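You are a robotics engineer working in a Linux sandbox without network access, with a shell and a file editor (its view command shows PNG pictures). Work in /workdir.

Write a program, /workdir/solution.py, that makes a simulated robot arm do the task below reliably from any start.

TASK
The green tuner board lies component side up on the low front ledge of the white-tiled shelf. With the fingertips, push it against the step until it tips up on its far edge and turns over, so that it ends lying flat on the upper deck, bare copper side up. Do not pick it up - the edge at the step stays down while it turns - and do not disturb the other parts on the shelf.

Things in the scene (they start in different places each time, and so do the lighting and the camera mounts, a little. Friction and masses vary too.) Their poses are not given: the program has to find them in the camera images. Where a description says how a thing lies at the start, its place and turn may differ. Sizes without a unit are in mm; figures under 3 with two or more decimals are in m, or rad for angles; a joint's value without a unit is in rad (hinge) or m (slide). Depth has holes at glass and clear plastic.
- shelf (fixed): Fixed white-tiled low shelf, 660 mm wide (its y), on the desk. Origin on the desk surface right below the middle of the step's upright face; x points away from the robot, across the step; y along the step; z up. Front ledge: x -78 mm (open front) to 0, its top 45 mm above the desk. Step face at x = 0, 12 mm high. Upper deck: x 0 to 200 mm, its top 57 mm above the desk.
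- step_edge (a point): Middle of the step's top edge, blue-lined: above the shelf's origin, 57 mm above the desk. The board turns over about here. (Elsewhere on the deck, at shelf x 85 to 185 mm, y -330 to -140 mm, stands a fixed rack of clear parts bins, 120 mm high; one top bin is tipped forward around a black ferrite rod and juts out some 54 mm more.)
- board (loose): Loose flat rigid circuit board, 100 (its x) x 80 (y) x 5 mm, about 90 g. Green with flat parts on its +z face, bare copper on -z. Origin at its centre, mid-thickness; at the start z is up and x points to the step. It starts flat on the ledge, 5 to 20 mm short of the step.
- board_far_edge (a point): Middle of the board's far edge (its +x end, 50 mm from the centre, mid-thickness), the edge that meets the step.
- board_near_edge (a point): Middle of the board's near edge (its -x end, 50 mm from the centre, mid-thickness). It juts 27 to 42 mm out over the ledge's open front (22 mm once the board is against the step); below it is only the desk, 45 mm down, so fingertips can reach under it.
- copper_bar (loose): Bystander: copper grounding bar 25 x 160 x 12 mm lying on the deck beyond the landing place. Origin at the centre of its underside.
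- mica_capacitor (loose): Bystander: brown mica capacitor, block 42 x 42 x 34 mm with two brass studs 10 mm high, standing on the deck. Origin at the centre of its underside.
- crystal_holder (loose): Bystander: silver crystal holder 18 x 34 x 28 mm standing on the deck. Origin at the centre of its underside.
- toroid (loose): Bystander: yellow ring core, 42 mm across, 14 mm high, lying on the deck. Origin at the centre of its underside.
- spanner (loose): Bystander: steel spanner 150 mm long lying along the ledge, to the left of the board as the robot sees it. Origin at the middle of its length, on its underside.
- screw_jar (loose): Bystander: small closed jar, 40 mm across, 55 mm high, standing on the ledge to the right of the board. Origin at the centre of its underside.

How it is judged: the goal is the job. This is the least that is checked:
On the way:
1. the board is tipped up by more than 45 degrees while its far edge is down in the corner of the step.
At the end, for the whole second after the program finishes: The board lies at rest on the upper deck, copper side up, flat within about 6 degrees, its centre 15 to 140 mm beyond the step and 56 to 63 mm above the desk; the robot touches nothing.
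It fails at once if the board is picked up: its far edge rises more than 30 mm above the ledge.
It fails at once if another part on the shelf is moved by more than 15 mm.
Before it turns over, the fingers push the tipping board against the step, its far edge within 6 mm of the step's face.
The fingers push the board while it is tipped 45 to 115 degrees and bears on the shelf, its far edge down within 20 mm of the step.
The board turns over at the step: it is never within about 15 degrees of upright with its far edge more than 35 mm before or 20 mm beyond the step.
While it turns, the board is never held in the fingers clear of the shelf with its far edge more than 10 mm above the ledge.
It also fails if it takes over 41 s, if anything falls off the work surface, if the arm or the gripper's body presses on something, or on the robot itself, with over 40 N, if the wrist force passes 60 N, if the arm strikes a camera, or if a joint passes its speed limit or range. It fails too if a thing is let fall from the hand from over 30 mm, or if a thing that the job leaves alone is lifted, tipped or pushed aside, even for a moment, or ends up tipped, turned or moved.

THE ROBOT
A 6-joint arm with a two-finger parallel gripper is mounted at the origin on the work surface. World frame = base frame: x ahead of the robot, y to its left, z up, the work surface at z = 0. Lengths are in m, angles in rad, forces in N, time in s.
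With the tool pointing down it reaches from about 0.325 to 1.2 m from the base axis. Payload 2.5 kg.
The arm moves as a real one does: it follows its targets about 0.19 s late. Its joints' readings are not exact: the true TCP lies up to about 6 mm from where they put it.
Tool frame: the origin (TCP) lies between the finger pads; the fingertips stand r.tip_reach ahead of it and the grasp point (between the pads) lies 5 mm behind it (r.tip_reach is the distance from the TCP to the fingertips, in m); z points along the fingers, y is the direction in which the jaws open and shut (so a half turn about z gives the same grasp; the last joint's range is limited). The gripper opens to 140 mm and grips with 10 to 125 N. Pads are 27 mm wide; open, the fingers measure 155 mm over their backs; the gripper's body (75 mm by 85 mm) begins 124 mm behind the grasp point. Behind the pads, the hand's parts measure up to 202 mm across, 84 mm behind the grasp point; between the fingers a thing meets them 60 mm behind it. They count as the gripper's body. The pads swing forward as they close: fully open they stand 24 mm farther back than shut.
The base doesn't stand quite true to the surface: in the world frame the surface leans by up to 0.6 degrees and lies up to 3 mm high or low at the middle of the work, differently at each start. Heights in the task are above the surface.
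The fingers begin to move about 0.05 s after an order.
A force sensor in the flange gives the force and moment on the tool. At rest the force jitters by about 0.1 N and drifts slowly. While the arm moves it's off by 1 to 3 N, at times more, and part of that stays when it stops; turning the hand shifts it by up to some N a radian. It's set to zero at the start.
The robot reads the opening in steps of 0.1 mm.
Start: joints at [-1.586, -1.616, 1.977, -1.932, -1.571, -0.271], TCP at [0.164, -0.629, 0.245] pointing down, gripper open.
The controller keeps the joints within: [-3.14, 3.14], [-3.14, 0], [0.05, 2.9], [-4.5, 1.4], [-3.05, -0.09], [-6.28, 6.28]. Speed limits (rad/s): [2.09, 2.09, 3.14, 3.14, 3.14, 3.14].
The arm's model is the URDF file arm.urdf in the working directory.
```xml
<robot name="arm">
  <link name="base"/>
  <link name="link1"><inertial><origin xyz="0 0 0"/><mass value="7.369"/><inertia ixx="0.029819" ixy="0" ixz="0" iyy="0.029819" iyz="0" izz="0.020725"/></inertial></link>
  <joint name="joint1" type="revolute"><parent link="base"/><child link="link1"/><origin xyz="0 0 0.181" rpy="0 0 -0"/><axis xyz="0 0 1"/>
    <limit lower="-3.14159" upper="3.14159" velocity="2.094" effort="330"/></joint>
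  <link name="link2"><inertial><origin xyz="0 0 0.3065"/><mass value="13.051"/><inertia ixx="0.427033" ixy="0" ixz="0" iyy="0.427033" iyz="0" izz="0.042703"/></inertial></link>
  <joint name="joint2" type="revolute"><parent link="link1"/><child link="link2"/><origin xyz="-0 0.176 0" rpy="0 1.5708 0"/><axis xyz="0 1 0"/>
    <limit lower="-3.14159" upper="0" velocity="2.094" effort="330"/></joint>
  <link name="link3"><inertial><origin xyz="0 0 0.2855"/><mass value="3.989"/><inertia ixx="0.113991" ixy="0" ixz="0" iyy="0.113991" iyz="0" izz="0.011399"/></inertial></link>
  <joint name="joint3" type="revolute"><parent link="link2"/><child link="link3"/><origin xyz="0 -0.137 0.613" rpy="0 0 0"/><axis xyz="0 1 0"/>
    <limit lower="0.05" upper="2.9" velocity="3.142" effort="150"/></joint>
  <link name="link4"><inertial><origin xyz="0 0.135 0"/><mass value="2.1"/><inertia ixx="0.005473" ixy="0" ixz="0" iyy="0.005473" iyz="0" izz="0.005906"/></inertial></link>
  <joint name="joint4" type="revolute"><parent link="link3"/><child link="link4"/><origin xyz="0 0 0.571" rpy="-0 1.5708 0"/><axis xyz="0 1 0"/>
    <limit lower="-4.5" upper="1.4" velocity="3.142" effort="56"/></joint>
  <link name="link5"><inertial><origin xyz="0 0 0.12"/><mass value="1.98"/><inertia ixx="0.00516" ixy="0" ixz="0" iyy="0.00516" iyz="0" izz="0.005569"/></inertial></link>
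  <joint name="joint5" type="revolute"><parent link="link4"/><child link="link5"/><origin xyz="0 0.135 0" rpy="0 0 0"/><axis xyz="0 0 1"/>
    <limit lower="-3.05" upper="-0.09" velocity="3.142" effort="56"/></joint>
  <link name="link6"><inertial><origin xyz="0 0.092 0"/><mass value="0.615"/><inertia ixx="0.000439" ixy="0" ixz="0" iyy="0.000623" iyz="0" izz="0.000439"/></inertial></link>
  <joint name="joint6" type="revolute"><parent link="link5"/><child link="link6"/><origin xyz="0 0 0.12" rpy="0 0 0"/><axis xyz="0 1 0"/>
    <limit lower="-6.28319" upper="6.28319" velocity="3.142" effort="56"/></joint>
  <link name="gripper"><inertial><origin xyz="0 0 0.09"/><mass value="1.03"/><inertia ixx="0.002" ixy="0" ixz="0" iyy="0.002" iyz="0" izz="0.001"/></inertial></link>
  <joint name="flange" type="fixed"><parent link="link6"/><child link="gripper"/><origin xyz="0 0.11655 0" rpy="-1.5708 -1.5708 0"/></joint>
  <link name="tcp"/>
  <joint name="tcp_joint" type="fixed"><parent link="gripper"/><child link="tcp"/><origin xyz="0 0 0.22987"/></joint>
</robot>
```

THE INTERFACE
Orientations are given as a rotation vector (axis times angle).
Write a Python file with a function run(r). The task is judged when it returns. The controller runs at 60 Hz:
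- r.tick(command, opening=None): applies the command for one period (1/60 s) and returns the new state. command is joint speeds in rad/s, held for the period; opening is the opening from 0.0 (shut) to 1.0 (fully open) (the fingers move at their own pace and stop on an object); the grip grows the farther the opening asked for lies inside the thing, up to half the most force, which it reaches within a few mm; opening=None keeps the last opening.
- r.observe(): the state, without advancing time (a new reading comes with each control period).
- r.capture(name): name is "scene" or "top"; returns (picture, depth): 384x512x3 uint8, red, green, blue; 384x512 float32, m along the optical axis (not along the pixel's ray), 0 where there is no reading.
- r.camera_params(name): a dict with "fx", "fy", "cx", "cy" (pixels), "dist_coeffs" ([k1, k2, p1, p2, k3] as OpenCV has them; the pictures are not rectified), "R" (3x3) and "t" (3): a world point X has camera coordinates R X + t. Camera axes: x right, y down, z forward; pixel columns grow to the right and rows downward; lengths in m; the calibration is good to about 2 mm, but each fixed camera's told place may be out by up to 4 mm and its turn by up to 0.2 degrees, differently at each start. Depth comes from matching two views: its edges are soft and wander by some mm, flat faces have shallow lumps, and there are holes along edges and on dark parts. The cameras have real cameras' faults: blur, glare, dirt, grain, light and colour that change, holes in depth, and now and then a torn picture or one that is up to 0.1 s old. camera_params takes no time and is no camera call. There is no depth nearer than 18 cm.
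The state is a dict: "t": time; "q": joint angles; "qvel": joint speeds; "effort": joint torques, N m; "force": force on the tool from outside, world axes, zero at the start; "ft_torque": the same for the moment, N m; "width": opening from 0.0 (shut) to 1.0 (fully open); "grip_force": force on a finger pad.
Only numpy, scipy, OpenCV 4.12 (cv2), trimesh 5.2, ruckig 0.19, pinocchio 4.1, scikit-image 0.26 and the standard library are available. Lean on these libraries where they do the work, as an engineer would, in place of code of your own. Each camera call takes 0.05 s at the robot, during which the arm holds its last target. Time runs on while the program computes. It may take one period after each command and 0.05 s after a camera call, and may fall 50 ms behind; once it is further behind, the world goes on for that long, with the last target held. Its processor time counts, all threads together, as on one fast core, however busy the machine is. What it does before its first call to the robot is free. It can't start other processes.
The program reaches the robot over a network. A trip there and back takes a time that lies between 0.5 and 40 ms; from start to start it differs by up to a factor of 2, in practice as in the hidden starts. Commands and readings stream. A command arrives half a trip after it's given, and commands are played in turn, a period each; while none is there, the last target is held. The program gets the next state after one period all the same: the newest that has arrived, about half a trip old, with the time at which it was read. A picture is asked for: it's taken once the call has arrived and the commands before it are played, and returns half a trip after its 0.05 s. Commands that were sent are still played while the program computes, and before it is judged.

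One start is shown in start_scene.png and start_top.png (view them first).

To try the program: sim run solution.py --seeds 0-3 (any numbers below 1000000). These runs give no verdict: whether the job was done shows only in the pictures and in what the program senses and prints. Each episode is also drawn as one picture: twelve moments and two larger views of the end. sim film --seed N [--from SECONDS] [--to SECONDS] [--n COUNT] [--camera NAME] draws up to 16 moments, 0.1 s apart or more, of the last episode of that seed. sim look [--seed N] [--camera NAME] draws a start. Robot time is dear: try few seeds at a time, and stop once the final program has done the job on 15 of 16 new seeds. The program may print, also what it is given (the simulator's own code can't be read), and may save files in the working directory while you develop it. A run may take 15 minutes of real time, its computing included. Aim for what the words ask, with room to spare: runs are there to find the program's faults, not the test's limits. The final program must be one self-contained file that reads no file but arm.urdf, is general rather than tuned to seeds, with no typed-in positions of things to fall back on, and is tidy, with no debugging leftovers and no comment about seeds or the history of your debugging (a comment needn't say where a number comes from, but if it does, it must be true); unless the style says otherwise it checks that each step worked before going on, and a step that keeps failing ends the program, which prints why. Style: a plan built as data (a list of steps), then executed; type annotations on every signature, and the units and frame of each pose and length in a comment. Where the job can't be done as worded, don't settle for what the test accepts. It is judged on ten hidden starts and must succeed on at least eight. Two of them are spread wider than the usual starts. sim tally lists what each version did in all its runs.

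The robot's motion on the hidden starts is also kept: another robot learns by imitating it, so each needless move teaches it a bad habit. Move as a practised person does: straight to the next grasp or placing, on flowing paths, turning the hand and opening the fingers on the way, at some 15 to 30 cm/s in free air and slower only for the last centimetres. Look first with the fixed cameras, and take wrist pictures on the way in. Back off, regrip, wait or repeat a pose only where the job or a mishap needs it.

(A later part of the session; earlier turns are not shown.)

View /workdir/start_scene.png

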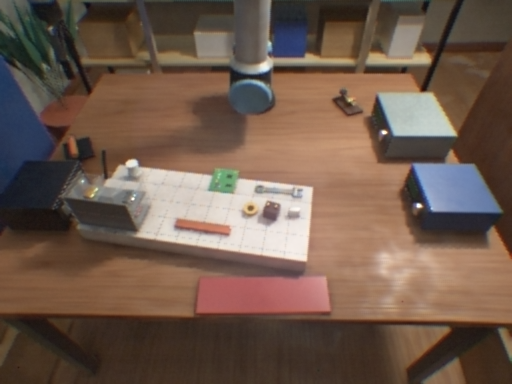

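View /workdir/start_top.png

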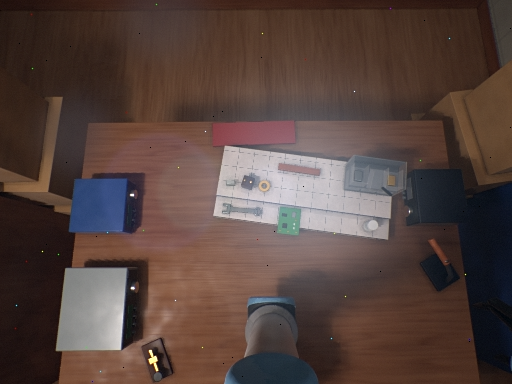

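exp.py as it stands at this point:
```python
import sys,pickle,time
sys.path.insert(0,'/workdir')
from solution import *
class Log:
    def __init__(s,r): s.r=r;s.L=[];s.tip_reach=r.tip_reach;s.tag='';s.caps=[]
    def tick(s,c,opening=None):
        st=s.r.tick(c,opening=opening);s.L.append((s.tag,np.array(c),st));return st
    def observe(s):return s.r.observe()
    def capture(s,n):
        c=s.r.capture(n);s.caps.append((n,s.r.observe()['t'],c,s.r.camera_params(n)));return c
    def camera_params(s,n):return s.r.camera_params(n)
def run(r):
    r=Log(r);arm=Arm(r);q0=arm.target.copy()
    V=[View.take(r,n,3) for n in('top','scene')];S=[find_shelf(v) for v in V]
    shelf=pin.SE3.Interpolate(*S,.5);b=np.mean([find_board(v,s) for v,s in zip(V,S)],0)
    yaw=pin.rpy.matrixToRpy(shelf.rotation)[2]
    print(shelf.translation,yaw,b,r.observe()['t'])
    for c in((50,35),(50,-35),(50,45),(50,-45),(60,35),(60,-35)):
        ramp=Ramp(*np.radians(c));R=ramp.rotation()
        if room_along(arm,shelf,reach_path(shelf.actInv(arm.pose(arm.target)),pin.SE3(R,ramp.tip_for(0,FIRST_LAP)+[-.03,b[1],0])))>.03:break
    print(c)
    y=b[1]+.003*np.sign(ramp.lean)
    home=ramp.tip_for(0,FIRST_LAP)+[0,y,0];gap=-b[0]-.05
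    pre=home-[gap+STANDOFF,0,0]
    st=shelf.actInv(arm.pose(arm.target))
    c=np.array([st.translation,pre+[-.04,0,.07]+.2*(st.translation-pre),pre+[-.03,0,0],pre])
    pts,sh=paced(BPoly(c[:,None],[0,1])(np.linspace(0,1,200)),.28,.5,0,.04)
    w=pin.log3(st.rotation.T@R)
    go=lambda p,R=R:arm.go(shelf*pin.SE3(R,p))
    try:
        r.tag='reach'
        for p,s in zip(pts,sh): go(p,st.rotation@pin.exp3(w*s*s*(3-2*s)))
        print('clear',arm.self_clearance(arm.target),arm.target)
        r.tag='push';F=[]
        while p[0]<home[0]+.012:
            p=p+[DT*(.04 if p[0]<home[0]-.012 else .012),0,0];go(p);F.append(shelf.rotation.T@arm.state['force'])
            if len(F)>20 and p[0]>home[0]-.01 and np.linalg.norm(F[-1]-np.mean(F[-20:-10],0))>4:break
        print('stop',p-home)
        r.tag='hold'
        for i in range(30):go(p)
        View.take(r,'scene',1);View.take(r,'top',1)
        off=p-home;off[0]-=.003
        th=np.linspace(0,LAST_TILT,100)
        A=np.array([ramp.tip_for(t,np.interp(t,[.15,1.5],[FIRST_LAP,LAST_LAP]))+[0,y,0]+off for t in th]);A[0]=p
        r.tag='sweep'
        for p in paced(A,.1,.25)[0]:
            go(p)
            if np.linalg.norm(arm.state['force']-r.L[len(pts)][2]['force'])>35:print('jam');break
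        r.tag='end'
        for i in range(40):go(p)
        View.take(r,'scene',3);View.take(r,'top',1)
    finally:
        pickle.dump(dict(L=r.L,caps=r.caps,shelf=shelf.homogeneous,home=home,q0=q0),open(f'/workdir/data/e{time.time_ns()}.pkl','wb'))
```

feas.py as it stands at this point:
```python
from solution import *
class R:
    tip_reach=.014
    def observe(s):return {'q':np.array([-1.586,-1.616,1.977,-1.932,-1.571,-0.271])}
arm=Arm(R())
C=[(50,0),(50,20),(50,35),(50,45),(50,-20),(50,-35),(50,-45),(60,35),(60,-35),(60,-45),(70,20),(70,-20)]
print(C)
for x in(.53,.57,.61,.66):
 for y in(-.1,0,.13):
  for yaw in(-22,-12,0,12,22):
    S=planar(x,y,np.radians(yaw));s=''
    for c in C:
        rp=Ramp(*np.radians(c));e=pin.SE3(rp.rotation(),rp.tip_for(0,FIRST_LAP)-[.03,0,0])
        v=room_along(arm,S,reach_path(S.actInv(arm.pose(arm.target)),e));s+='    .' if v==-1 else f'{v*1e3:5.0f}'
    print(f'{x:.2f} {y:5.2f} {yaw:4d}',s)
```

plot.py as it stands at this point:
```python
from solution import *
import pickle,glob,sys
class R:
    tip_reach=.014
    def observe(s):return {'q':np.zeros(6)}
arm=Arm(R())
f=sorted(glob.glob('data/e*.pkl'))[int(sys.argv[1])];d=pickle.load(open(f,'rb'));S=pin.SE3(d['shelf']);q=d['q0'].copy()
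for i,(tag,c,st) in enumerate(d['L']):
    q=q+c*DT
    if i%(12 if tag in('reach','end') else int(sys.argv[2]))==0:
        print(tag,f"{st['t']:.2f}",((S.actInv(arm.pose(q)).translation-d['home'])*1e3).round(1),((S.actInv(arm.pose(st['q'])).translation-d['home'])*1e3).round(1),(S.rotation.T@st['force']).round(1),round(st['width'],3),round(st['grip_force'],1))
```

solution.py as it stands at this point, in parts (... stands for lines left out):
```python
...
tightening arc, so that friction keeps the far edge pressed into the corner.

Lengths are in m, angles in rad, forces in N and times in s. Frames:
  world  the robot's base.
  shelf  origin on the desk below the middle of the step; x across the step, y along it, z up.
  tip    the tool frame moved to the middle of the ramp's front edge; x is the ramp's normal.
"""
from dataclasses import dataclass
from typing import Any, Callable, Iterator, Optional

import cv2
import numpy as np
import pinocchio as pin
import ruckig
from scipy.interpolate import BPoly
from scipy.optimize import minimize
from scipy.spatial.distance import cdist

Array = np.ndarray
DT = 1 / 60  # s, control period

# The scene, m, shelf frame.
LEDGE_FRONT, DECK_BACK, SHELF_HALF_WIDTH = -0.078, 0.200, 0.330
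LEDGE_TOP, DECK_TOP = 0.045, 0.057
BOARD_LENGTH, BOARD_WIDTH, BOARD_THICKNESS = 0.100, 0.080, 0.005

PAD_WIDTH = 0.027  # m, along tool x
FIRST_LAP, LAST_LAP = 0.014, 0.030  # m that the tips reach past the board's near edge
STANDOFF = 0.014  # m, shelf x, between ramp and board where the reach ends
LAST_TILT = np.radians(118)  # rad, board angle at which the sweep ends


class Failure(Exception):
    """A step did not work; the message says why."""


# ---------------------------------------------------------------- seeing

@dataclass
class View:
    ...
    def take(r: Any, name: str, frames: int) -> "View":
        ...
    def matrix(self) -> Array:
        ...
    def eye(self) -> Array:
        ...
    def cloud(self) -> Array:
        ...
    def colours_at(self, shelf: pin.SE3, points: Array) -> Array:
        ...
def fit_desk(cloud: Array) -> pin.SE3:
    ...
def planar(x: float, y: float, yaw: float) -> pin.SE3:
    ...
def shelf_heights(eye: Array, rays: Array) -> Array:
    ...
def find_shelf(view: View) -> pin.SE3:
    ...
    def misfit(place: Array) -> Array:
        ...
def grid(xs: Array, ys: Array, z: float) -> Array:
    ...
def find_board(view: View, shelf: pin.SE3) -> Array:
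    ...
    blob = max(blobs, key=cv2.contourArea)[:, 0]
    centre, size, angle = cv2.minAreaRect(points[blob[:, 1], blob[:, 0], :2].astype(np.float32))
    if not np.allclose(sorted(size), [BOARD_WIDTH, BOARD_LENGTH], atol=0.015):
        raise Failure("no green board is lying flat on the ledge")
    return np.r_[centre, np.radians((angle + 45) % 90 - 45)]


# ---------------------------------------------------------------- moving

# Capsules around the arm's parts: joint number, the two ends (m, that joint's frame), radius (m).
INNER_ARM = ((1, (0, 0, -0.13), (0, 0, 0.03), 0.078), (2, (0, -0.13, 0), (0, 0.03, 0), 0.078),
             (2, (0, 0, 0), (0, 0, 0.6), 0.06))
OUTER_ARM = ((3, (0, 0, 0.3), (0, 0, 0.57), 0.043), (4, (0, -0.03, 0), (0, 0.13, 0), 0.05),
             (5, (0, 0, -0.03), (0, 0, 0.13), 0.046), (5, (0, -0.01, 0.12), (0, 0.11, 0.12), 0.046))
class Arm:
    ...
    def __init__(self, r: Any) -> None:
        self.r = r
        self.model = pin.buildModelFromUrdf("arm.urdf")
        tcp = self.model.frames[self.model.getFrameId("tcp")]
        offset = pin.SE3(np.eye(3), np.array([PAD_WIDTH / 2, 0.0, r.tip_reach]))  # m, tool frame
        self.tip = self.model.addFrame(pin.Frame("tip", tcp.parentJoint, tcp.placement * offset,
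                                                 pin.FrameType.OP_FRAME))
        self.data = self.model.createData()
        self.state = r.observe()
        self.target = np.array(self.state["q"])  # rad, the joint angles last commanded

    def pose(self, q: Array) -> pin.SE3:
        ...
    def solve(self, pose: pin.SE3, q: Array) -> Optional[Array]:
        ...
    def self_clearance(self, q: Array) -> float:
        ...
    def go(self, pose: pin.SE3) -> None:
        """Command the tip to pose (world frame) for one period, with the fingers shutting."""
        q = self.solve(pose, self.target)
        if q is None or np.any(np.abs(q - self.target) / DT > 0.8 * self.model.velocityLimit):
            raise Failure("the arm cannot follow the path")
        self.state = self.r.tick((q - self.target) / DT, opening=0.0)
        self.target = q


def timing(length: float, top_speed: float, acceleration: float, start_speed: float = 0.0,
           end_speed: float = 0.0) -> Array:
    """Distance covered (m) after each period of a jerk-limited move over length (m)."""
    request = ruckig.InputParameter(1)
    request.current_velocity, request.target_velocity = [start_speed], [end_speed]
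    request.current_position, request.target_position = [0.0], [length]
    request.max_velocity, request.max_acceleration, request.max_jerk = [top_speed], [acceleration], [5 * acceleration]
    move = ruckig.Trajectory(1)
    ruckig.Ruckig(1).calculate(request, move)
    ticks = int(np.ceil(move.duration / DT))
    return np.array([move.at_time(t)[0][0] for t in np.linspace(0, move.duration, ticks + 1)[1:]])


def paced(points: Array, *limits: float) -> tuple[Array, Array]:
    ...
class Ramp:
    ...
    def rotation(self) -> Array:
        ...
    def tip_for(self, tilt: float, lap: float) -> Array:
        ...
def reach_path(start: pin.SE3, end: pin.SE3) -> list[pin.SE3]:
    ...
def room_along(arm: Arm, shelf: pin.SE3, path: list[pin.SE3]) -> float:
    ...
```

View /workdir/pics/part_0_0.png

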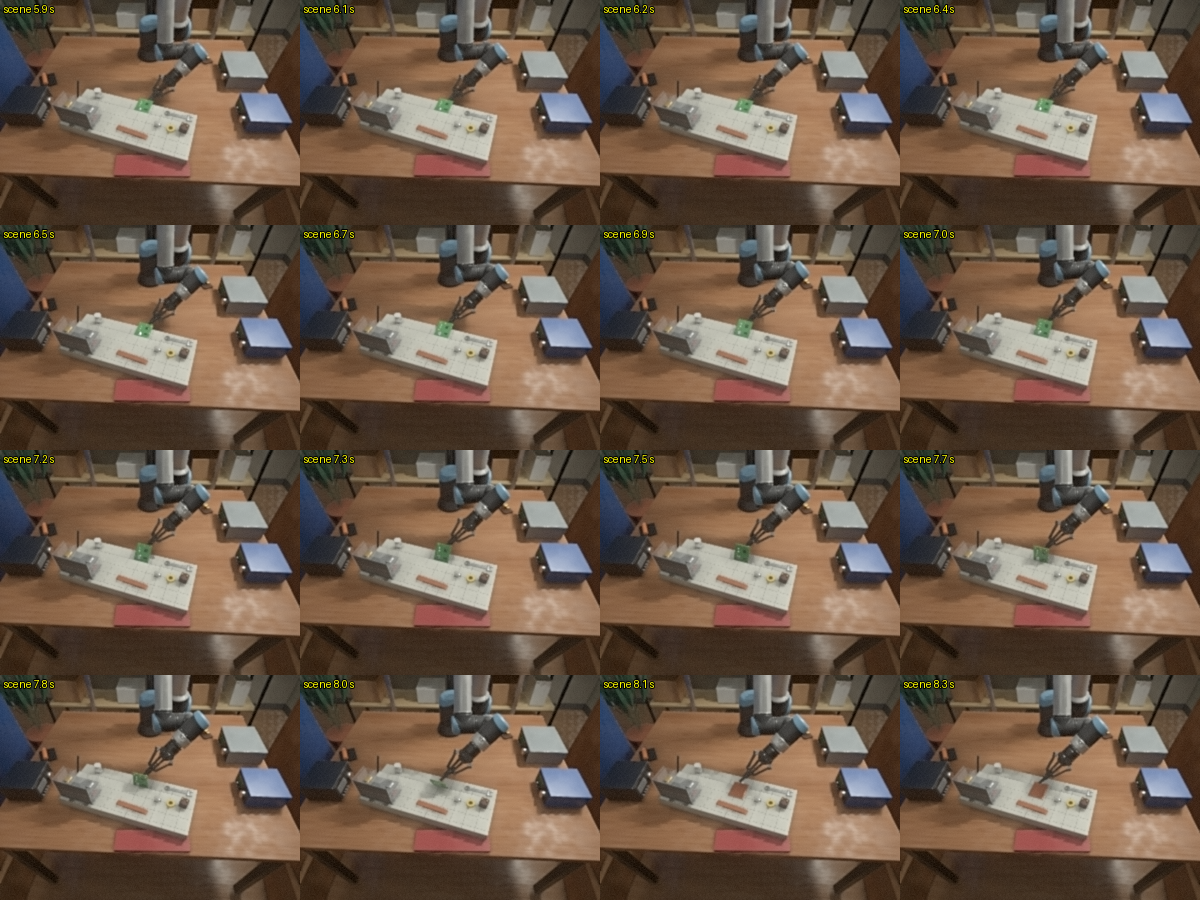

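```bash
cd /workdir; python3 - <<'E'
s=open('solution.py').read()
# header
a=s.index('from dataclasses');b=s.index('class Failure')
s=s[:a]+'''from dataclasses import dataclass, field
from typing import Any, Callable, Optional

import cv2
import numpy as np
import pinocchio as pin
import ruckig
from scipy.interpolate import BPoly
from scipy.optimize import minimize
from scipy.spatial.distance import cdist

Array = np.ndarray
DT = 1 / 60  # s, control period
ATTEMPTS = 3

# The shelf (m, shelf frame) and the board (m).
LEDGE_FRONT, DECK_BACK, SHELF_HALF_WIDTH = -0.078, 0.200, 0.330
LEDGE_TOP, DECK_TOP = 0.045, 0.057
BOARD_LENGTH, BOARD_WIDTH, BOARD_THICKNESS = 0.100, 0.080, 0.005

PAD_WIDTH = 0.027  # m, along tool x
FIRST_LAP, LAST_LAP = 0.014, 0.030  # m that the tips reach past the board's near edge, flat and upright
STANDOFF = 0.014  # m, shelf x, between ramp and board where the reach ends
STEP_DOUBT = 0.015  # m, shelf x, how far from its seen place the step may be felt
LAST_TILT = np.radians(118)  # rad, the board's angle at which the sweep ends
REACH_SPEED, SLIDE_SPEED, FEEL_SPEED, SWEEP_SPEED = 0.28, 0.04, 0.015, 0.12  # m/s
CONTACT_FORCE = 2.5  # N, shelf x, the rise that says the board has met the step
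SELF_CLEARANCE = 0.03  # m, the least gap between the arm's own parts
# Ways to hold the hand, best first: the ramp's slope and the fingers' lean, degrees.
HOLDS = [(slope, side * lean) for slope in (50, 60, 70) for lean in (35, 45) for side in (1, -1)]


'''+s[b:]
a=s.index('def grid');b=s.index('# ---------------------------------------------------------------- moving')
s=s[:a]+'''def find_board(view: View, shelf: pin.SE3, channel: int, x_range: tuple[float, float],
               height: float) -> Optional[Array]:
    """Look for a level, board-sized patch in which one RGB channel stands out against the white
    tiles, within x_range and at height (m, shelf frame). Returns its centre's x and y (m) and
    its yaw (rad) in the shelf frame, or None."""
    cell = 0.002  # m
    points = np.stack(np.meshgrid(np.arange(*x_range, cell), np.arange(-0.3, 0.3, cell), [height],
                                  indexing="ij"), axis=-1)[:, :, 0]
    rgb = view.colours_at(shelf, points)
    rgb /= np.median(rgb[points[..., 0] > LEDGE_FRONT], axis=0) + 1
    tint = (rgb[..., channel] - np.delete(rgb, channel, axis=2).max(axis=2)) / (rgb.sum(axis=2) + 0.1)
    board_tint = np.sort(tint, axis=None)[-round(0.4 * BOARD_LENGTH * BOARD_WIDTH / cell ** 2)]
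    patches = cv2.findContours((tint > max(0.35 * board_tint, 0.015)).astype(np.uint8), cv2.RETR_EXTERNAL,
                               cv2.CHAIN_APPROX_NONE)[0]
    if not patches:
        return None
    outline = max(patches, key=cv2.contourArea)[:, 0]
    centre, size, angle = cv2.minAreaRect(points[outline[:, 1], outline[:, 0], :2].astype(np.float32))
    if not np.allclose(sorted(size), [BOARD_WIDTH, BOARD_LENGTH], atol=0.015):
        return None
    return np.r_[centre, np.radians((angle + 45) % 90 - 45)]


def survey(r: Any) -> tuple[pin.SE3, Array]:
    """The shelf's pose in the world and the green board's centre (x, y, m, shelf frame),
    averaged over the cameras that see both."""
    shelves, boards, troubles = [], [], []
    for name in ("top", "scene"):
        view = View.take(r, name, 3)
        try:
            shelf = find_shelf(view)
        except Failure as trouble:
            troubles.append(f"{name} camera: {trouble}")
            continue
        board = find_board(view, shelf, GREEN, (-0.17, 0.02), LEDGE_TOP + BOARD_THICKNESS)
        if board is None:
            troubles.append(f"{name} camera: no board lies green side up on the ledge")
            continue
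        shelves.append(shelf)
        boards.append(board[:2])
    if not shelves:
        raise Failure("; ".join(troubles))
    return pin.SE3.Interpolate(shelves[0], shelves[-1], 0.5), np.mean(boards, axis=0)


'''+s[b:]
s=s.replace("DT = 1 / 60  # s, control period\n","DT = 1 / 60  # s, control period\nRED, GREEN = 0, 1  # picture channels\n")
s=s.replace('''last commanded
''','''last commanded
        self.forces = [self.state["force"]]  # N, world axes, one per period
''',1).replace('''        self.target = q
''','''        self.target = q
        self.forces.append(self.state["force"])

    def usual_force(self) -> Array:
        """The wrist's typical reading over the last 0.4 s, N, world axes."""
        return np.median(self.forces[-24:], axis=0)

    def present_force(self) -> Array:
        """The wrist's newest reading, lightly smoothed, N, world axes."""
        return np.mean(self.forces[-2:], axis=0)
''')
a=s.index('def timing')
s=s[:a]+'''def paced(points: Array, top_speed: float, start_speed: float = 0.0, end_speed: float = 0.0) -> tuple[Array, Array]:
    """A polyline (m) resampled once per period for a jerk-limited move (speeds in m/s), and the
    share of its length covered at each sample."""
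    along = np.r_[0, np.cumsum(np.linalg.norm(np.diff(points, axis=0), axis=1))]
    request = ruckig.InputParameter(1)
    request.current_position, request.target_position = [0.0], [along[-1]]
    request.current_velocity, request.target_velocity = [start_speed], [end_speed]
    request.max_velocity, request.max_acceleration, request.max_jerk = [top_speed], [0.5], [2.5]
    move = ruckig.Trajectory(1)
    ruckig.Ruckig(1).calculate(request, move)
    times = np.linspace(0, move.duration, int(move.duration / DT) + 2)[1:]
    covered = np.array([move.at_time(t)[0][0] for t in times])
    return np.column_stack([np.interp(covered, along, axis) for axis in points.T]), covered / along[-1]


def ease(share: float) -> float:
    """A smooth rise from 0 to 1 as share goes from 0 to 1."""
    share = min(share, 1.0)
    return share * share * (3 - 2 * share)


@dataclass
class Ramp:
    """How the hand is held. The ramp rises towards the robot; the fingers lie in it, leaning
    sideways to keep the wrist away from the arm's base."""
    slope: float  # rad, from level
    lean: float  # rad; positive points the fingers to the left
    y: float  # m, shelf frame, where the ramp meets the board

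    def rotation(self) -> Array:
        """The tip's orientation in the shelf frame."""
        return (pin.rpy.rotate("y", np.pi / 2 + self.slope) @ pin.rpy.rotate("z", np.pi)
                @ pin.rpy.rotate("x", self.lean))

    def tip_at(self, tilt: float) -> Array:
        """The tip's place (m, shelf frame) that holds the board in the corner at tilt (rad).
        The near edge rides on the ramp; once the board is steeper, the tip bears on its underside."""
        edge = np.array([-BOARD_LENGTH * np.cos(tilt) - BOARD_THICKNESS * np.sin(tilt),
                         self.y + FIRST_LAP * np.tan(self.lean), LEDGE_TOP + BOARD_LENGTH * np.sin(tilt)])
        lap = np.interp(tilt, np.radians([10, 90]), [FIRST_LAP, LAST_LAP])
        slope = max(self.slope, tilt)
        return edge + lap * np.array([np.cos(slope), 0.0, -np.sin(slope)])


def reach_path(start: pin.SE3, end: pin.SE3) -> list[pin.SE3]:
    """Tip poses (shelf frame) that curve down from start and pass through end moving along +x;
    the hand turns on the way."""
    first, last = start.translation, end.translation
    controls = np.array([first, last + 0.2 * (first - last) + [-0.03, 0, 0.07], last - [0.03, 0, 0], last])
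    points, shares = paced(BPoly(controls[:, None], [0, 1])(np.linspace(0, 1, 200)), REACH_SPEED,
                           end_speed=SLIDE_SPEED)
    turn = pin.log3(start.rotation.T @ end.rotation)
    return [pin.SE3(start.rotation @ pin.exp3(turn * ease(s)), p) for p, s in zip(points, shares)]


def slide_path(start: pin.SE3, step_x: float) -> list[pin.SE3]:
    """Tip poses (shelf frame) from start along +x, slowing down before step_x (m, shelf frame),
    where the board should meet the step."""
    path, place = [], start.translation.copy()
    while place[0] < step_x + STEP_DOUBT:
        place = place + [DT * np.interp(step_x - place[0], [0.008, 0.014], [FEEL_SPEED, SLIDE_SPEED]), 0, 0]
        path.append(pin.SE3(start.rotation, place))
    return path


def sweep_path(ramp: Ramp) -> list[pin.SE3]:
    """Tip poses (shelf frame) that tip the board up and push it past upright."""
    arc = np.array([ramp.tip_at(tilt) for tilt in np.linspace(0, LAST_TILT, 100)])
    return [pin.SE3(ramp.rotation(), place) for place in paced(arc, SWEEP_SPEED)[0]]


def can_follow(arm: Arm, shelf: pin.SE3, path: list[pin.SE3]) -> bool:
    """Whether tip poses (shelf frame, one per period) keep well within the arm's limits."""
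    stride, q = 8, arm.target
    for pose in path[::stride]:
        previous, q = q, arm.solve(shelf * pose, q)
        if (q is None or arm.self_clearance(q) < SELF_CLEARANCE
                or np.any(np.abs(q - previous) / (stride * DT) > 0.7 * arm.model.velocityLimit)):
            return False
    return True


# ---------------------------------------------------------------- the plan

@dataclass
class Job:
    """One attempt's knowledge."""
    arm: Arm
    shelf: pin.SE3  # world frame
    step_offset: Optional[float] = None  # m, shelf x: where the step was felt less where it was seen
    trail: list[pin.SE3] = field(default_factory=list)  # tip poses commanded at the board, shelf frame

    def tip(self, q: Array) -> pin.SE3:
        """The tip's pose in the shelf frame at joint angles q."""
        return self.shelf.actInv(self.arm.pose(q))


@dataclass
class Step:
    name: str
    path: list[pin.SE3]  # tip poses, shelf frame, one per period
    force_limit: float  # N of change at the wrist at which the step is given up
    check: Callable[[Job], None]  # raises Failure unless the step worked
    at_board: bool = True  # the fingers are on the board, so a failure retraces the path
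    step_x: Optional[float] = None  # m, shelf frame: the tip's x near which contact ends the step


def check_ready(job: Job) -> None:
    """The fingers are shut and the tip is following its path."""
    arm = job.arm
    if arm.state["width"] > 0.03:
        raise Failure("the fingers did not shut")
    if np.linalg.norm(job.tip(arm.state["q"]).translation - job.tip(arm.target).translation) > 0.03:
        raise Failure("the hand did not arrive in front of the board")


def check_at_step(job: Job) -> None:
    """The step was felt through the board."""
    if job.step_offset is None:
        raise Failure("the board was not felt to meet the step")


def check_turned_over(job: Job) -> None:
    """The scene camera shows the board's whole copper face on the deck."""
    job.trail.clear()  # the board has left the fingers
    for _ in range(3):
        for _ in range(20):  # the board takes a moment to fall and settle
            job.arm.go(job.arm.pose(job.arm.target))
        board = find_board(View.take(job.arm.r, "scene", 3), job.shelf, RED, (-0.04, 0.125),
                           DECK_TOP + BOARD_THICKNESS)
        if board is not None and board[0] > 0.015:
            print(f"The board lies copper side up, its centre {board[0] * 1000:.0f} mm beyond the step.")
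            return
    raise Failure("the board is not seen copper side up on the deck")


def make_plan(job: Job, board: Array) -> list[Step]:
    """The steps for a board centred at board (x, y, m, shelf frame), with the best hold in reach."""
    gap = -board[0] - BOARD_LENGTH / 2  # m, from the board's far edge to the step
    for slope, lean in np.radians(HOLDS):
        ramp = Ramp(slope, lean, board[1])
        at_step = ramp.tip_at(0.0)
        ready = pin.SE3(ramp.rotation(), at_step - [max(gap, 0.0) + STANDOFF, 0, 0])
        plan = [
            Step("reach under the board's near edge", reach_path(job.tip(job.arm.target), ready), 25.0,
                 check_ready, at_board=False),
            Step("slide the board against the step", slide_path(ready, at_step[0]), 20.0,
                 check_at_step, step_x=at_step[0]),
            Step("tip the board up and over", sweep_path(ramp), 30.0, check_turned_over),
        ]
        if can_follow(job.arm, job.shelf, [pose for step in plan for pose in step.path]):
            return plan
    raise Failure("the board is out of the arm's reach")


def follow(job: Job, step: Step) -> None:
    """Move along a step's path, shifted to where the step was felt, watching the wrist force."""
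    arm = job.arm
    unloaded = arm.usual_force()
    shift = np.array([job.step_offset or 0.0, 0.0, 0.0])  # m, shelf frame
    lead = np.zeros(3)  # m, shelf frame: how far the command had run ahead of the contact
    if job.step_offset is not None:
        lead = job.tip(arm.target).translation - step.path[0].translation - shift
    for count, planned in enumerate(step.path, start=1):
        pose = pin.SE3(planned.rotation, planned.translation + shift + lead * (1 - ease(count / 8)))
        arm.go(job.shelf * pose)
        if step.at_board:
            job.trail.append(pose)
        if np.linalg.norm(arm.present_force() - unloaded) > step.force_limit:
            raise Failure(f"the hand met more than {step.force_limit:.0f} N")
        if step.step_x is not None:
            offset = job.tip(arm.state["q"]).translation[0] - step.step_x
            resistance = (arm.usual_force() - arm.present_force()) @ job.shelf.rotation[:, 0]
            if offset > -STEP_DOUBT and resistance > CONTACT_FORCE:
                job.step_offset = offset
                return


def back_off(job: Job) -> None:
    """Retrace the moves made at the board, which lays it down again."""
    if len(job.trail) > 1:
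        for place in paced(np.array([pose.translation for pose in reversed(job.trail)]), SWEEP_SPEED)[0]:
            job.arm.go(job.shelf * pin.SE3(job.trail[0].rotation, place))


def attempt(arm: Arm) -> None:
    """Look, plan and carry out the steps, checking each."""
    shelf, board = survey(arm.r)
    job = Job(arm, shelf)
    for step in make_plan(job, board):
        try:
            follow(job, step)
            step.check(job)
        except Failure as trouble:
            back_off(job)
            raise Failure(f"could not {step.name}: {trouble}") from trouble


def run(r: Any) -> None:
    arm = Arm(r)
    for number in range(1, ATTEMPTS + 1):
        try:
            attempt(arm)
            return
        except Failure as trouble:
            print(f"Attempt {number}: {trouble}.")
    print("Giving up.")
'''
open('solution.py','w').write(s)
E
cat > dev.py <<'E'
import sys,pickle,time
sys.path.insert(0,'/workdir')
import solution as S, numpy as np, pinocchio as pin
class Log:
    def __init__(s,r): s.r=r;s.L=[];s.tip_reach=r.tip_reach;s.tag='';s.caps=[]
    def tick(s,c,opening=None):
        st=s.r.tick(c,opening=opening);s.L.append((s.tag,np.array(c),st));return st
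    def observe(s):return s.r.observe()
    def capture(s,n):
        c=s.r.capture(n);s.caps.append((n,s.r.observe()['t'],c,s.r.camera_params(n)));return c
    def camera_params(s,n):return s.r.camera_params(n)
def run(r):
    r=Log(r);info={};f=S.follow;fb=S.find_board
    def follow(job,step):
        r.tag=step.name.split()[0];info['shelf']=job.shelf.homogeneous;info.setdefault('q0',job.arm.target.copy())
        if r.tag=='tip':info['home']=step.path[0].translation.copy()
        if r.tag=='slide':
            R=step.path[0].rotation;print('hold',np.degrees([np.arccos(R[2,0]),np.arcsin(R[1,2])]).round(),'shelf',job.shelf.translation.round(3),np.degrees(pin.rpy.matrixToRpy(job.shelf.rotation)[2]).round(1))
        n=len(r.L);u=job.arm.usual_force()
        try:f(job,step)
        finally:print(r.tag,'t',round(job.arm.state['t'],2),'offset',job.step_offset and round(job.step_offset*1e3,1),'maxF',max(np.linalg.norm(l[2]['force']-u) for l in r.L[n:]).round(1));r.tag='end'
    def find(*a):
        b=fb(*a);print(' board',None if b is None else (b*[1e3,1e3,57.3]).round(1));return b
    S.follow=follow;S.find_board=find
    try:S.run(r);r.capture('top')
    finally:pickle.dump(dict(L=r.L,caps=r.caps,**info),open(f'/workdir/data/e{time.time_ns()}.pkl','wb'))
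E
cat > feas.py <<'E'
from solution import *
import time
class R:
    tip_reach=.014
    def observe(s):return {'q':np.array([-1.586,-1.616,1.977,-1.932,-1.571,-0.271]),'force':np.zeros(3)}
arm=Arm(R())
for x in(.5,.53,.57,.61,.66,.72):
 for y in(-.18,-.08,0,.1,.2):
  s=''
  for yaw in(-28,-22,-15,-8,0,8,15,22,28):
    job=Job(arm,planar(x,y,np.radians(yaw)));t=time.process_time()
    try:
        p=make_plan(job,np.array([-.07,0]));Rr=p[1].path[0].rotation;s+='%4.0f/%3.0f'%tuple(np.degrees([np.arccos(Rr[2,0]),np.arcsin(Rr[1,2])]))
    except Failure:s+='    none'
  print(f'{x:.2f} {y:5.2f}',s,round(time.process_time()-t,2))
E
python3 feas.py
```

```text
0.50 -0.18   50/ 45  50/ 45  50/ 35  50/ 35  50/ 35  50/ 35  50/ 35  50/ 35  50/ 35 0.04
0.50 -0.08   60/-35  60/-45  60/ 45  50/ 45  50/ 35  50/ 35  50/ 35  50/ 35  50/ 35 0.05
0.50  0.00   60/-45  70/-35  70/-35  60/ 45  50/ 45  50/ 35  50/ 35  50/ 35  50/ 35 0.03
0.50  0.10   70/-35  70/-35    none    none  70/ 35  50/ 45  50/ 35  50/ 35  50/ 35 0.06
0.50  0.20   70/-35    none    none    none    none  70/ 35  50/ 45  50/ 35  50/ 35 0.05
0.53 -0.18   50/ 45  50/ 35  50/ 35  50/ 35  50/ 35  50/ 35  50/ 35  50/ 35  50/ 35 0.03
0.53 -0.08   50/-45  60/-35  50/ 45  50/ 35  50/ 35  50/ 35  50/ 35  50/ 35  50/ 35 0.05
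0.53  0.00   60/-35  60/-35  70/ 35  60/ 35  50/ 35  50/ 35  50/ 35  50/ 35  50/ 35 0.06
0.53  0.10   60/-35  70/-35  70/-35  70/-35  60/ 45  50/ 45  50/ 35  50/ 35  50/ 35 0.05
0.53  0.20   60/-45  70/-35  70/-45    none  70/ 45  60/ 45  50/ 45  50/ 35  50/ 35 0.06
0.57 -0.18   50/-35  50/ 35  50/ 35  50/ 35  50/ 35  50/ 35  50/ 35  50/ 35  50/ 35 0.05
0.57 -0.08   50/-35  50/-45  50/ 45  50/ 35  50/ 35  50/ 35  50/ 35  50/ 35  50/ 35 0.05
0.57  0.00   50/-35  50/-35  60/-35  50/ 45  50/ 35  50/ 35  50/ 35  50/ 35  50/ 35 0.06
0.57  0.10   50/-45  60/-35  60/-35  70/ 35  50/ 45  50/ 35  50/ 35  50/ 35  50/ 35 0.07
0.57  0.20   60/-35  60/-35  70/-35  70/-35  70/ 35  50/ 45  50/ 35  50/ 35  50/ 35 0.07
0.61 -0.18   50/-35  50/ 35  50/ 35  50/ 35  50/ 35  50/ 35  50/ 35  50/ 35  50/ 35 0.03
0.61 -0.08   50/-35  50/-35  50/ 45  50/ 35  50/ 35  50/ 35  50/ 35  50/ 35  50/ 35 0.03
0.61  0.00   50/-35  50/-35  50/-35  50/ 45  50/ 35  50/ 35  50/ 35  50/ 35  50/ 35 0.04
0.61  0.10   50/-35  50/-35  50/-35  50/-45  50/ 45  50/ 35  50/ 35  50/ 35  50/ 35 0.03
0.61  0.20   50/-35  50/-35  60/-35  60/-35  60/-35  50/ 45  50/ 35  50/ 35  50/ 35 0.05
0.66 -0.18   50/-35  50/ 35  50/ 35  50/ 35  50/ 35  50/ 35  50/ 35  50/ 35  50/ 35 0.04
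0.66 -0.08   50/-35  50/-35  50/ 35  50/ 35  50/ 35  50/ 35  50/ 35  50/ 35  50/ 35 0.04
0.66  0.00   50/-35  50/-35  50/-35  50/ 35  50/ 35  50/ 35  50/ 35  50/ 35  50/ 35 0.05
0.66  0.10   50/-35  50/-35  50/-35  50/-35  50/ 35  50/ 35  50/ 35  50/ 35  50/ 35 0.06
0.66  0.20   50/-35  50/-35  50/-35  50/-35  50/-35  50/ 35  50/ 35  50/ 35  50/ 35 0.06
0.72 -0.18   50/ 35  50/ 35  50/ 35  50/ 35  50/ 35  50/ 35  50/ 35  50/ 35  50/ 35 0.04
0.72 -0.08   50/-35  50/ 35  50/ 35  50/ 35  50/ 35  50/ 35  50/ 35  50/ 35  50/ 35 0.05
0.72  0.00   50/-35  50/-35  50/ 35  50/ 35  50/ 35  50/ 35  50/ 35  50/ 35  50/ 35 0.06
0.72  0.10   50/-35  50/-35  50/-35  50/ 35  50/ 35  50/ 35  50/ 35  50/ 35  50/ 35 0.07
0.72  0.20   50/-35  50/-35  50/-35  50/-35  50/ 35  50/ 35  50/ 35  50/ 35  50/ 35 0.05
```

```bash
cd /workdir; python3 - <<'E'
s=open('solution.py').read()
s=s.replace("""        lap = np.interp(tilt, np.radians([10, 90]), [FIRST_LAP, LAST_LAP])
""","""        slips_from = self.slope - np.radians(40)  # rad; below this tilt the edge sticks to the pads
        lap = np.interp(tilt, [slips_from, np.pi / 2], [FIRST_LAP, LAST_LAP])
""")
open('solution.py','w').write(s)
E
sim run dev.py --seeds 1-4
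```

```text
seed 1: ran (9.08 s, 0.22 s of it while the program computed)
  peaks (forces smoothed over 0.04 s; joint_speed as a share of its limit): {'wrist_N': 17.77, 'joint_speed': 0.31}
  printed:
     board [-66. -19.   0.]
     board [-62. -20.   0.]
    reach t 4.0 offset None maxF 6.8
    hold [50. 35.] shelf [ 0.653  0.036 -0.003] 14.4
    slide t 5.35 offset 0.6 maxF 7.4
    tip t 7.22 offset 0.6 maxF 19.4
     board [ 30. -22.   0.]
    The board lies copper side up, its centre 30 mm beyond the step.
seed 2: ran (8.65 s, 0.08 s of it while the program computed)
  peaks (forces smoothed over 0.04 s; joint_speed as a share of its limit): {'wrist_N': 18.18, 'joint_speed': 0.34}
  printed:
     board [-62.6  17.2  -4.4]
     board [-60.3  18.2  -4.8]
    reach t 3.8 offset None maxF 3.9
    hold [50. 45.] shelf [ 0.579 -0.051 -0.   ] -13.1
    slide t 4.92 offset -2.0 maxF 7.7
    tip t 6.78 offset -2.0 maxF 18.9
     board [27. 24.  0.]
    The board lies copper side up, its centre 27 mm beyond the step.
seed 3: ran (8.95 s, 0.16 s of it while the program computed)
  peaks (forces smoothed over 0.04 s; joint_speed as a share of its limit): {'wrist_N': 17.24, 'joint_speed': 0.33}
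  printed:
     board [-68.8 -19.4  -3.6]
     board [-66. -18.   0.]
    reach t 3.85 offset None maxF 5.3
    hold [50. 35.] shelf [ 0.61   0.008 -0.004] 2.6
    slide t 5.22 offset -0.4 maxF 6.8
    tip t 7.08 offset -0.4 maxF 18.3
     board [ 28. -14.   0.]
    The board lies copper side up, its centre 28 mm beyond the step.
seed 4: ran (11.18 s, 0.23 s of it while the program computed)
  peaks (forces smoothed over 0.04 s; joint_speed as a share of its limit): {'wrist_N': 11.94, 'joint_speed': 0.62}
  printed:
     board [-63.3 -25.   -3.2]
     board [-62. -25.   0.]
    reach t 4.05 offset None maxF 4.7
    hold [ 50. -35.] shelf [0.628 0.079 0.003] -13.4
    slide t 5.55 offset 3.4 maxF 4.7
    tip t 7.42 offset 3.4 maxF 12.5
     board None
     board None
     board None
    Attempt 1: could not tip the board up and over: the board is not seen copper side up on the deck.
     board None
     board None
    Attempt 2: top camera: no board lies green side up on the ledge; scene camera: no board lies green side up on the ledge.
     board None
     board None
    Attempt 3: top camera: no board lies green side up on the ledge; scene camera: no board lies green side up on the ledge.
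    Giving up.
seed 1 drawn, picture: /workdir/pics/film_12_1.png
seed 2 drawn, picture: /workdir/pics/film_12_2.png
seed 3 drawn, picture: /workdir/pics/film_12_3.png
seed 4 drawn, picture: /workdir/pics/film_12_4.png
4 run
```

```bash
cd /workdir; cat > ends.py <<'E'
from solution import *
import pickle,glob,sys
rows=[]
for f in sorted(glob.glob('data/e*.pkl'))[-int(sys.argv[1]):]:
    d=pickle.load(open(f,'rb'));S=pin.SE3(d['shelf']);row=[]
    P=np.stack(np.meshgrid(np.arange(.2,-.15,-.001),np.arange(.2,-.2,-.001),[.062],indexing='ij'),-1)[:,:,0]
    for c in (d['caps'][0],[c for c in d['caps'] if c[0]=='scene'][-1],d['caps'][-1]):
        im=View(c[2][0].astype(np.float32),c[2][1],c[3]).colours_at(S,P)[...,::-1].copy();im[200,::4]=0;row.append(im)
    rows.append(np.hstack(row))
cv2.imwrite('v0.png',np.vstack(rows))
E
python3 ends.py 4; for i in -4 -3 -2; do python3 plot.py $i 3 | grep -E 'slide|tip' | sed -n 18,48p; echo; done
```

View /workdir/v0.png

```text



[ WARN:0@2.451] global loadsave.cpp:1063 imwrite_ Unsupported depth image for selected encoder is fallbacked to CV_8U.
Traceback (most recent call last):
  File "/workdir/plot.py", line 6, in <module>
    arm=Arm(R())
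  File "/workdir/solution.py", line 225, in __init__
    self.forces = [self.state["force"]]  # N, world axes, one per period
                   ~~~~~~~~~~^^^^^^^^^
KeyError: 'force'
Traceback (most recent call last):
  File "/workdir/plot.py", line 6, in <module>
    arm=Arm(R())
  File "/workdir/solution.py", line 225, in __init__
    self.forces = [self.state["force"]]  # N, world axes, one per period
                   ~~~~~~~~~~^^^^^^^^^
KeyError: 'force'
Traceback (most recent call last):
  File "/workdir/plot.py", line 6, in <module>
    arm=Arm(R())
  File "/workdir/solution.py", line 225, in __init__
    self.forces = [self.state["force"]]  # N, world axes, one per period
                   ~~~~~~~~~~^^^^^^^^^
KeyError: 'force'
```

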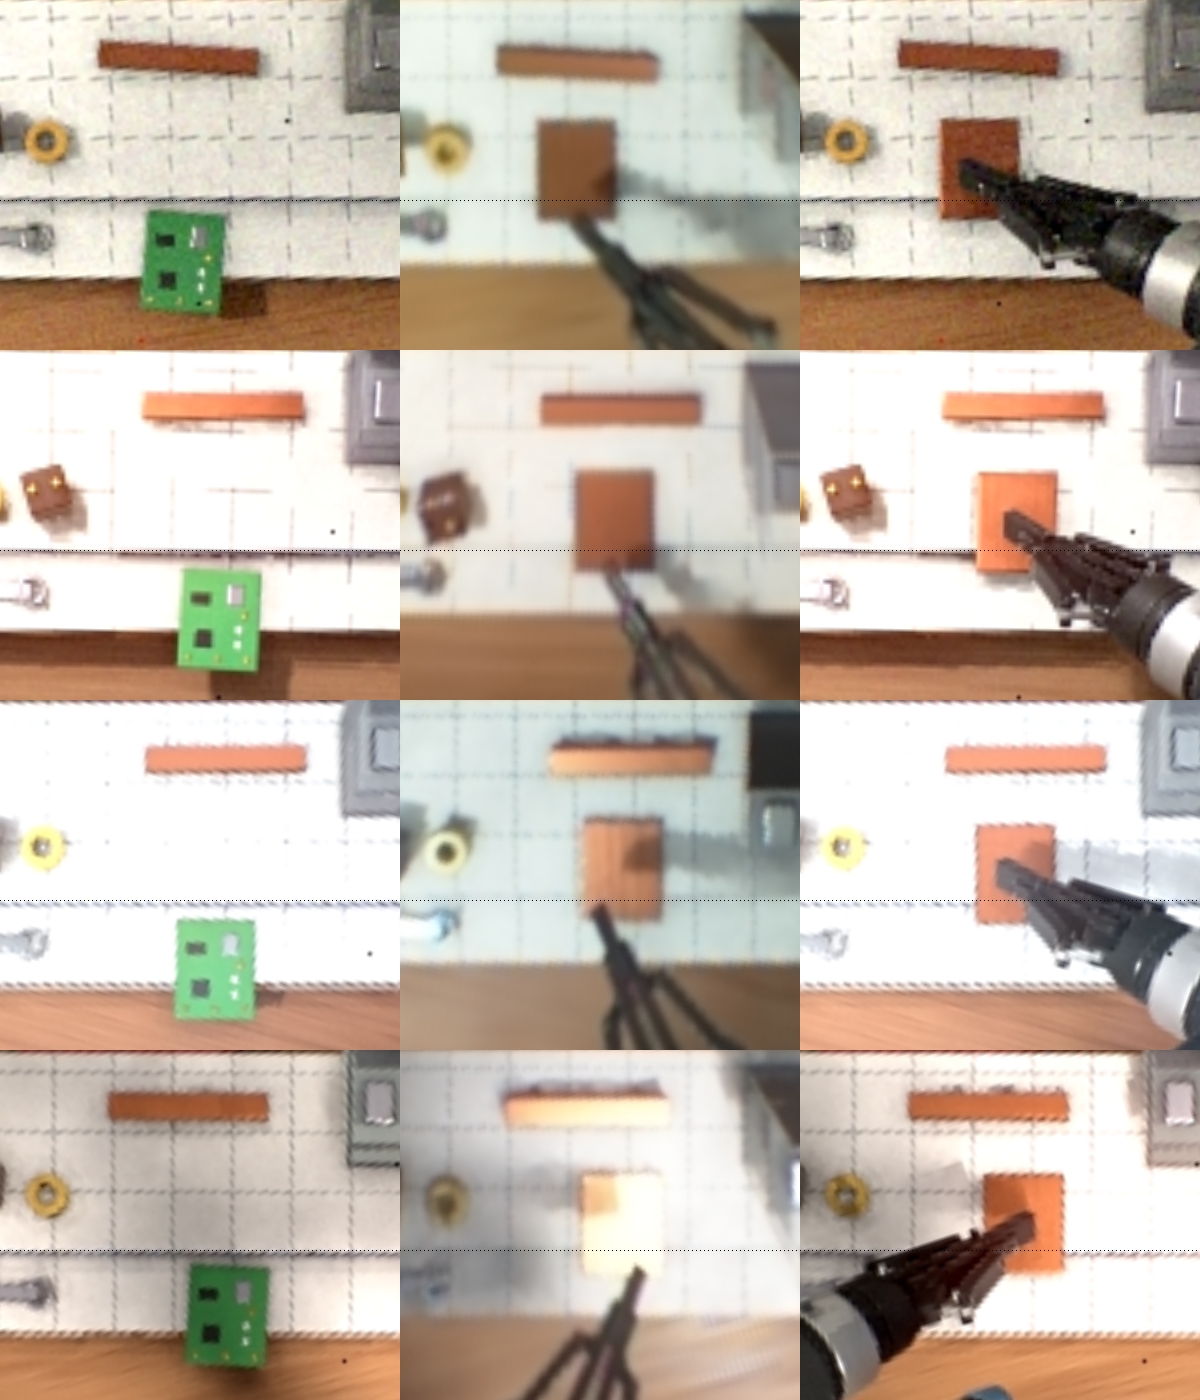

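```bash
cd /workdir; sed -i "s/return {'q':np.zeros(6)}/return {'q':np.zeros(6),'force':0}/" plot.py; for i in -4 -3 -1; do python3 plot.py $i 2 | grep -B4 -A24 -m1 '^tip' ; echo; done
```

```text
slide 4.82 [-0.5  0.  -0. ] [-3.4  0.  -0. ] [-2.9  0.9  1.1] -0.0 0.5
slide 4.85 [ 0.  0. -0.] [-2.9  0.  -0. ] [-2.8  0.8  0.9] -0.0 0.5
slide 4.88 [ 0.5  0.  -0. ] [-2.4  0.  -0. ] [-2.9  0.2  1.6] -0.0 0.7
slide 4.92 [ 1.  0. -0.] [-2.   0.1 -0.1] [-9.5 -1.2  1.8] -0.0 2.8
tip 4.95 [0.6 0.  0. ] [-1.7  0.2 -0.2] [-14.1  -2.1   2. ] -0.0 4.3
tip 4.98 [-0.5  0.   0.1] [-1.4  0.3 -0.4] [-18.   -3.7   1.6] -0.0 5.9
tip 5.02 [-1.5  0.   0.4] [-1.2  0.4 -0.5] [-20.9  -3.9   2.4] -0.0 6.8
tip 5.05 [-2.  0.  1.] [-1.1  0.5 -0.6] [-20.7  -4.3   2.7] -0.0 6.7
tip 5.08 [-2.1  0.   1.9] [-1.2  0.5 -0.5] [-17.5  -3.6   0.7] -0.0 6.1
tip 5.12 [-2.1  0.   3.2] [-1.5  0.5 -0.4] [-13.5  -2.8   0. ] -0.0 4.7
tip 5.15 [-2.1  0.   5.1] [-1.6  0.4  0. ] [-10.   -1.4   0.1] -0.0 3.2
tip 5.18 [-2.1  0.   7.6] [-1.7  0.4  0.6] [-7.2 -0.4 -0.3] -0.0 2.3
tip 5.22 [-2.   0.  10.5] [-1.8  0.3  1.4] [-5.9  0.2 -0.4] -0.0 1.6
tip 5.25 [-1.7  0.  13.8] [-1.9  0.3  2.5] [-4.3  1.1  0.2] -0.0 1.1
tip 5.28 [-1.3  0.  17.4] [-2.   0.2  3.9] [-3.9  1.   0.2] -0.0 0.9
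tip 5.32 [-0.4  0.  21.1] [-1.9  0.2  5.7] [-3.3  1.5 -0.9] -0.0 0.7
tip 5.35 [ 0.7  0.  24.8] [-1.9  0.2  7.9] [-3.8  1.3 -0.1] -0.0 0.7
tip 5.38 [ 2.   0.  28.6] [-1.7  0.2 10.4] [-4.5  1.5 -0.7] -0.0 0.8
tip 5.42 [ 3.5  0.  32.3] [-1.3  0.2 13.1] [-6.6  1.9  0.6] -0.0 1.3
tip 5.45 [ 5.1  0.  35.9] [-0.8  0.2 16.1] [-7.9  0.8  0.6] -0.0 2.1
tip 5.48 [ 6.9  0.  39.4] [-0.2  0.2 19.2] [-12.    1.4   1.4] -0.0 3.2
tip 5.52 [ 8.9  0.  42.9] [ 0.6  0.3 22.4] [-13.6   0.5   1.1] -0.0 3.1
tip 5.55 [11.   0.  46.2] [ 1.8  0.2 25.9] [-6.8  0.9  1.3] -0.0 1.3
tip 5.58 [13.3  0.  49.4] [ 3.2  0.1 29.4] [-6.9  1.9  1.9] -0.0 1.0
tip 5.62 [15.7  0.  52.6] [ 4.8 -0.  32.9] [-4.8  0.9  1.7] -0.0 0.8
tip 5.65 [18.2  0.  55.6] [ 6.5 -0.1 36.4] [-4.6  1.4  0.7] -0.0 0.7
tip 5.68 [20.9  0.  58.5] [ 8.4 -0.1 39.8] [-3.1  0.6  0.9] -0.0 0.6
tip 5.72 [23.7  0.  61.3] [10.3 -0.2 43.1] [-2.9  0.4  1.9] -0.0 0.5
tip 5.75 [26.7  0.  64. ] [12.5 -0.2 46.3] [-3.1  0.3  1.2] -0.0 0.5

slide 5.12 [ 1.1  0.  -0. ] [-1.8  0.  -0. ] [-2.9 -0.8 -0.6] 0.0 0.3
slide 5.15 [ 1.6  0.  -0. ] [-1.3  0.  -0. ] [-2.9 -0.4 -0.9] 0.0 0.2
slide 5.18 [ 2.1  0.  -0. ] [-0.8 -0.  -0. ] [-3.3 -0.5 -1.1] 0.0 0.3
slide 5.22 [ 2.6  0.  -0. ] [-0.4  0.  -0.1] [-9.  -1.3 -0.3] -0.0 2.2
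tip 5.25 [2.1 0.  0. ] [-0.1  0.1 -0.2] [-13.4  -2.4   0.2] -0.0 3.9
tip 5.28 [1.1 0.  0.1] [ 0.3  0.2 -0.3] [-17.6  -3.3  -0.1] -0.0 5.5
tip 5.32 [0.  0.  0.4] [ 0.5  0.3 -0.5] [-20.9  -4.4   1.6] -0.0 6.5
tip 5.35 [-0.4  0.   1. ] [ 0.5  0.3 -0.5] [-20.2  -4.    0.5] -0.0 6.5
tip 5.38 [-0.5  0.   1.9] [ 0.4  0.3 -0.5] [-17.6  -3.9  -0.9] -0.0 5.9
tip 5.42 [-0.5  0.   3.2] [ 0.2  0.3 -0.3] [-13.8  -3.1  -1.3] -0.0 4.5
tip 5.45 [-0.5  0.   5.1] [0.1 0.3 0. ] [-10.2  -2.3  -1. ] -0.0 3.2
tip 5.48 [-0.5  0.   7.6] [-0.   0.2  0.6] [-8.2 -1.7 -1.2] -0.0 2.3
tip 5.52 [-0.4  0.  10.5] [-0.2  0.2  1.4] [-6.3 -0.6 -1.8] -0.0 1.6
tip 5.55 [-0.1  0.  13.8] [-0.3  0.2  2.5] [-4.4 -1.  -2.1] -0.0 1.1
tip 5.58 [ 0.3  0.  17.4] [-0.3  0.2  3.9] [-4.  -0.4 -1.6] -0.0 0.8
tip 5.62 [ 1.2  0.  21.1] [-0.3  0.1  5.7] [-3.4 -0.4 -1.9] -0.0 0.6
tip 5.65 [ 2.3  0.  24.8] [-0.2  0.1  7.9] [-3.2 -0.1 -1.1] -0.0 0.5
tip 5.68 [ 3.6  0.  28.6] [-0.   0.1 10.4] [-4.6 -0.2 -0.8] -0.0 0.7
tip 5.72 [ 5.   0.  32.3] [ 0.3  0.1 13.2] [-5.6  0.6  0. ] -0.0 1.1
tip 5.75 [ 6.7  0.  35.9] [ 0.8  0.1 16.2] [-7.5 -0.1 -0. ] -0.0 1.9
tip 5.78 [ 8.5  0.  39.4] [ 1.5  0.1 19.3] [-11.3  -1.6  -0. ] -0.0 3.1
tip 5.82 [10.5  0.  42.9] [ 2.4  0.1 22.6] [-5.  -0.4 -0.7] -0.0 1.1
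tip 5.85 [12.6  0.  46.2] [ 3.6  0.  26.1] [-5.8 -0.2 -0.6] -0.0 0.9
tip 5.88 [14.9  0.  49.5] [ 4.9 -0.  29.6] [-5.7  1.4 -0.8] -0.0 0.7
tip 5.92 [17.3  0.  52.6] [ 6.5 -0.1 33. ] [-5.9  0.5 -0.9] -0.0 0.6
tip 5.95 [19.8  0.  55.6] [ 8.1 -0.1 36.5] [-3.7 -0.2 -0.4] -0.0 0.5
tip 5.98 [22.5  0.  58.5] [10.  -0.2 39.9] [-4.4  0.3 -0.1] -0.0 0.4
tip 6.02 [25.3  0.  61.3] [11.9 -0.2 43.2] [-4.1 -0.2 -1. ] -0.0 0.3
tip 6.05 [28.3  0.  64. ] [14.1 -0.2 46.4] [-4.2 -0.6  0.4] -0.0 0.3

slide 5.45 [ 4.9 -0.  -0. ] [ 1.9 -0.  -0. ] [0.2 1.3 1.2] 0.0 0.3
slide 5.48 [ 5.4 -0.  -0. ] [ 2.4 -0.  -0. ] [1.1 1.4 1.7] 0.0 0.2
slide 5.52 [ 5.9 -0.  -0. ] [ 2.9 -0.  -0. ] [0.9 1.6 1.5] 0.0 0.2
slide 5.55 [ 6.4 -0.  -0. ] [ 3.4 -0.  -0.1] [-3.5  1.8  2.2] 0.0 1.8
tip 5.58 [ 5.9 -0.   0. ] [ 3.7 -0.1 -0.2] [-6.6  3.1  2.6] 0.0 3.0
tip 5.62 [ 4.9 -0.   0.1] [ 4.  -0.2 -0.4] [-9.6  3.3  2.2] 0.0 4.0
tip 5.65 [ 3.8 -0.   0.4] [ 4.2 -0.2 -0.5] [-11.1   3.6   2.3] 0.0 4.6
tip 5.68 [ 3.4 -0.   1. ] [ 4.3 -0.2 -0.6] [-11.3   4.    2.5] 0.0 4.5
tip 5.72 [ 3.3 -0.   1.9] [ 4.1 -0.2 -0.6] [-8.6  3.2  1.6] 0.0 3.9
tip 5.75 [ 3.3 -0.   3.2] [ 3.9 -0.2 -0.4] [-5.3  3.   0.7] 0.0 2.8
tip 5.78 [ 3.3 -0.   5.1] [ 3.8 -0.2 -0. ] [-3.2  2.4  0.8] 0.0 1.9
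tip 5.82 [ 3.3 -0.   7.6] [ 3.7 -0.1  0.5] [-1.7  1.4  1.1] 0.0 1.2
tip 5.85 [ 3.4 -0.  10.5] [ 3.6 -0.1  1.3] [-0.7  1.5  0.6] 0.0 0.8
tip 5.88 [ 3.7 -0.  13.8] [ 3.5 -0.1  2.4] [-0.   1.2  0.5] -0.0 0.5
tip 5.92 [ 4.1 -0.  17.4] [ 3.5 -0.1  3.8] [0.5 0.9 0.1] -0.0 0.4
tip 5.95 [ 5.  -0.  21.1] [ 3.5 -0.1  5.6] [0.6 0.9 0. ] -0.0 0.3
tip 5.98 [ 6.1 -0.  24.8] [ 3.5 -0.1  7.8] [1.2 1.  0.4] -0.0 0.3
tip 6.02 [ 7.4 -0.  28.6] [ 3.7 -0.1 10.3] [0.9 1.6 1. ] -0.0 0.4
tip 6.05 [ 8.8 -0.  32.3] [ 4.1 -0.1 13.1] [0.1 1.8 0.2] 0.0 0.8
tip 6.08 [10.5 -0.  35.9] [ 4.6 -0.1 16.1] [-2.6  1.3  1.4] 0.0 1.5
tip 6.12 [12.3 -0.  39.4] [ 5.2 -0.1 19.3] [-5.6  1.3  1.2] 0.0 2.3
tip 6.15 [14.3 -0.  42.9] [ 6.1 -0.1 22.6] [-2.1  1.5  0.4] 0.0 1.3
tip 6.18 [16.4 -0.  46.2] [ 7.3 -0.1 26. ] [-1.7  1.3  1.7] 0.0 1.0
tip 6.22 [18.7 -0.  49.5] [ 8.7 -0.  29.5] [-0.3  2.   1.9] 0.0 0.8
tip 6.25 [21.1 -0.  52.6] [10.2  0.  33. ] [-1.1  1.4  2. ] 0.0 0.7
tip 6.28 [23.6 -0.  55.6] [11.9  0.  36.5] [-1.6  0.7  1.7] 0.0 0.6
tip 6.32 [26.3 -0.  58.5] [13.7  0.1 39.9] [-0.6  0.6  1.8] 0.0 0.5
tip 6.35 [29.1 -0.  61.3] [15.7  0.1 43.2] [-1.1  0.4  1.5] 0.0 0.4
tip 6.38 [32.1 -0.  64. ] [17.9  0.1 46.5] [1.  1.  1.5] 0.0 0.4

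Exception ignored on flushing sys.stdout:
BrokenPipeError: [Errno 32] Broken pipe
Exception ignored on flushing sys.stdout:
BrokenPipeError: [Errno 32] Broken pipe
```

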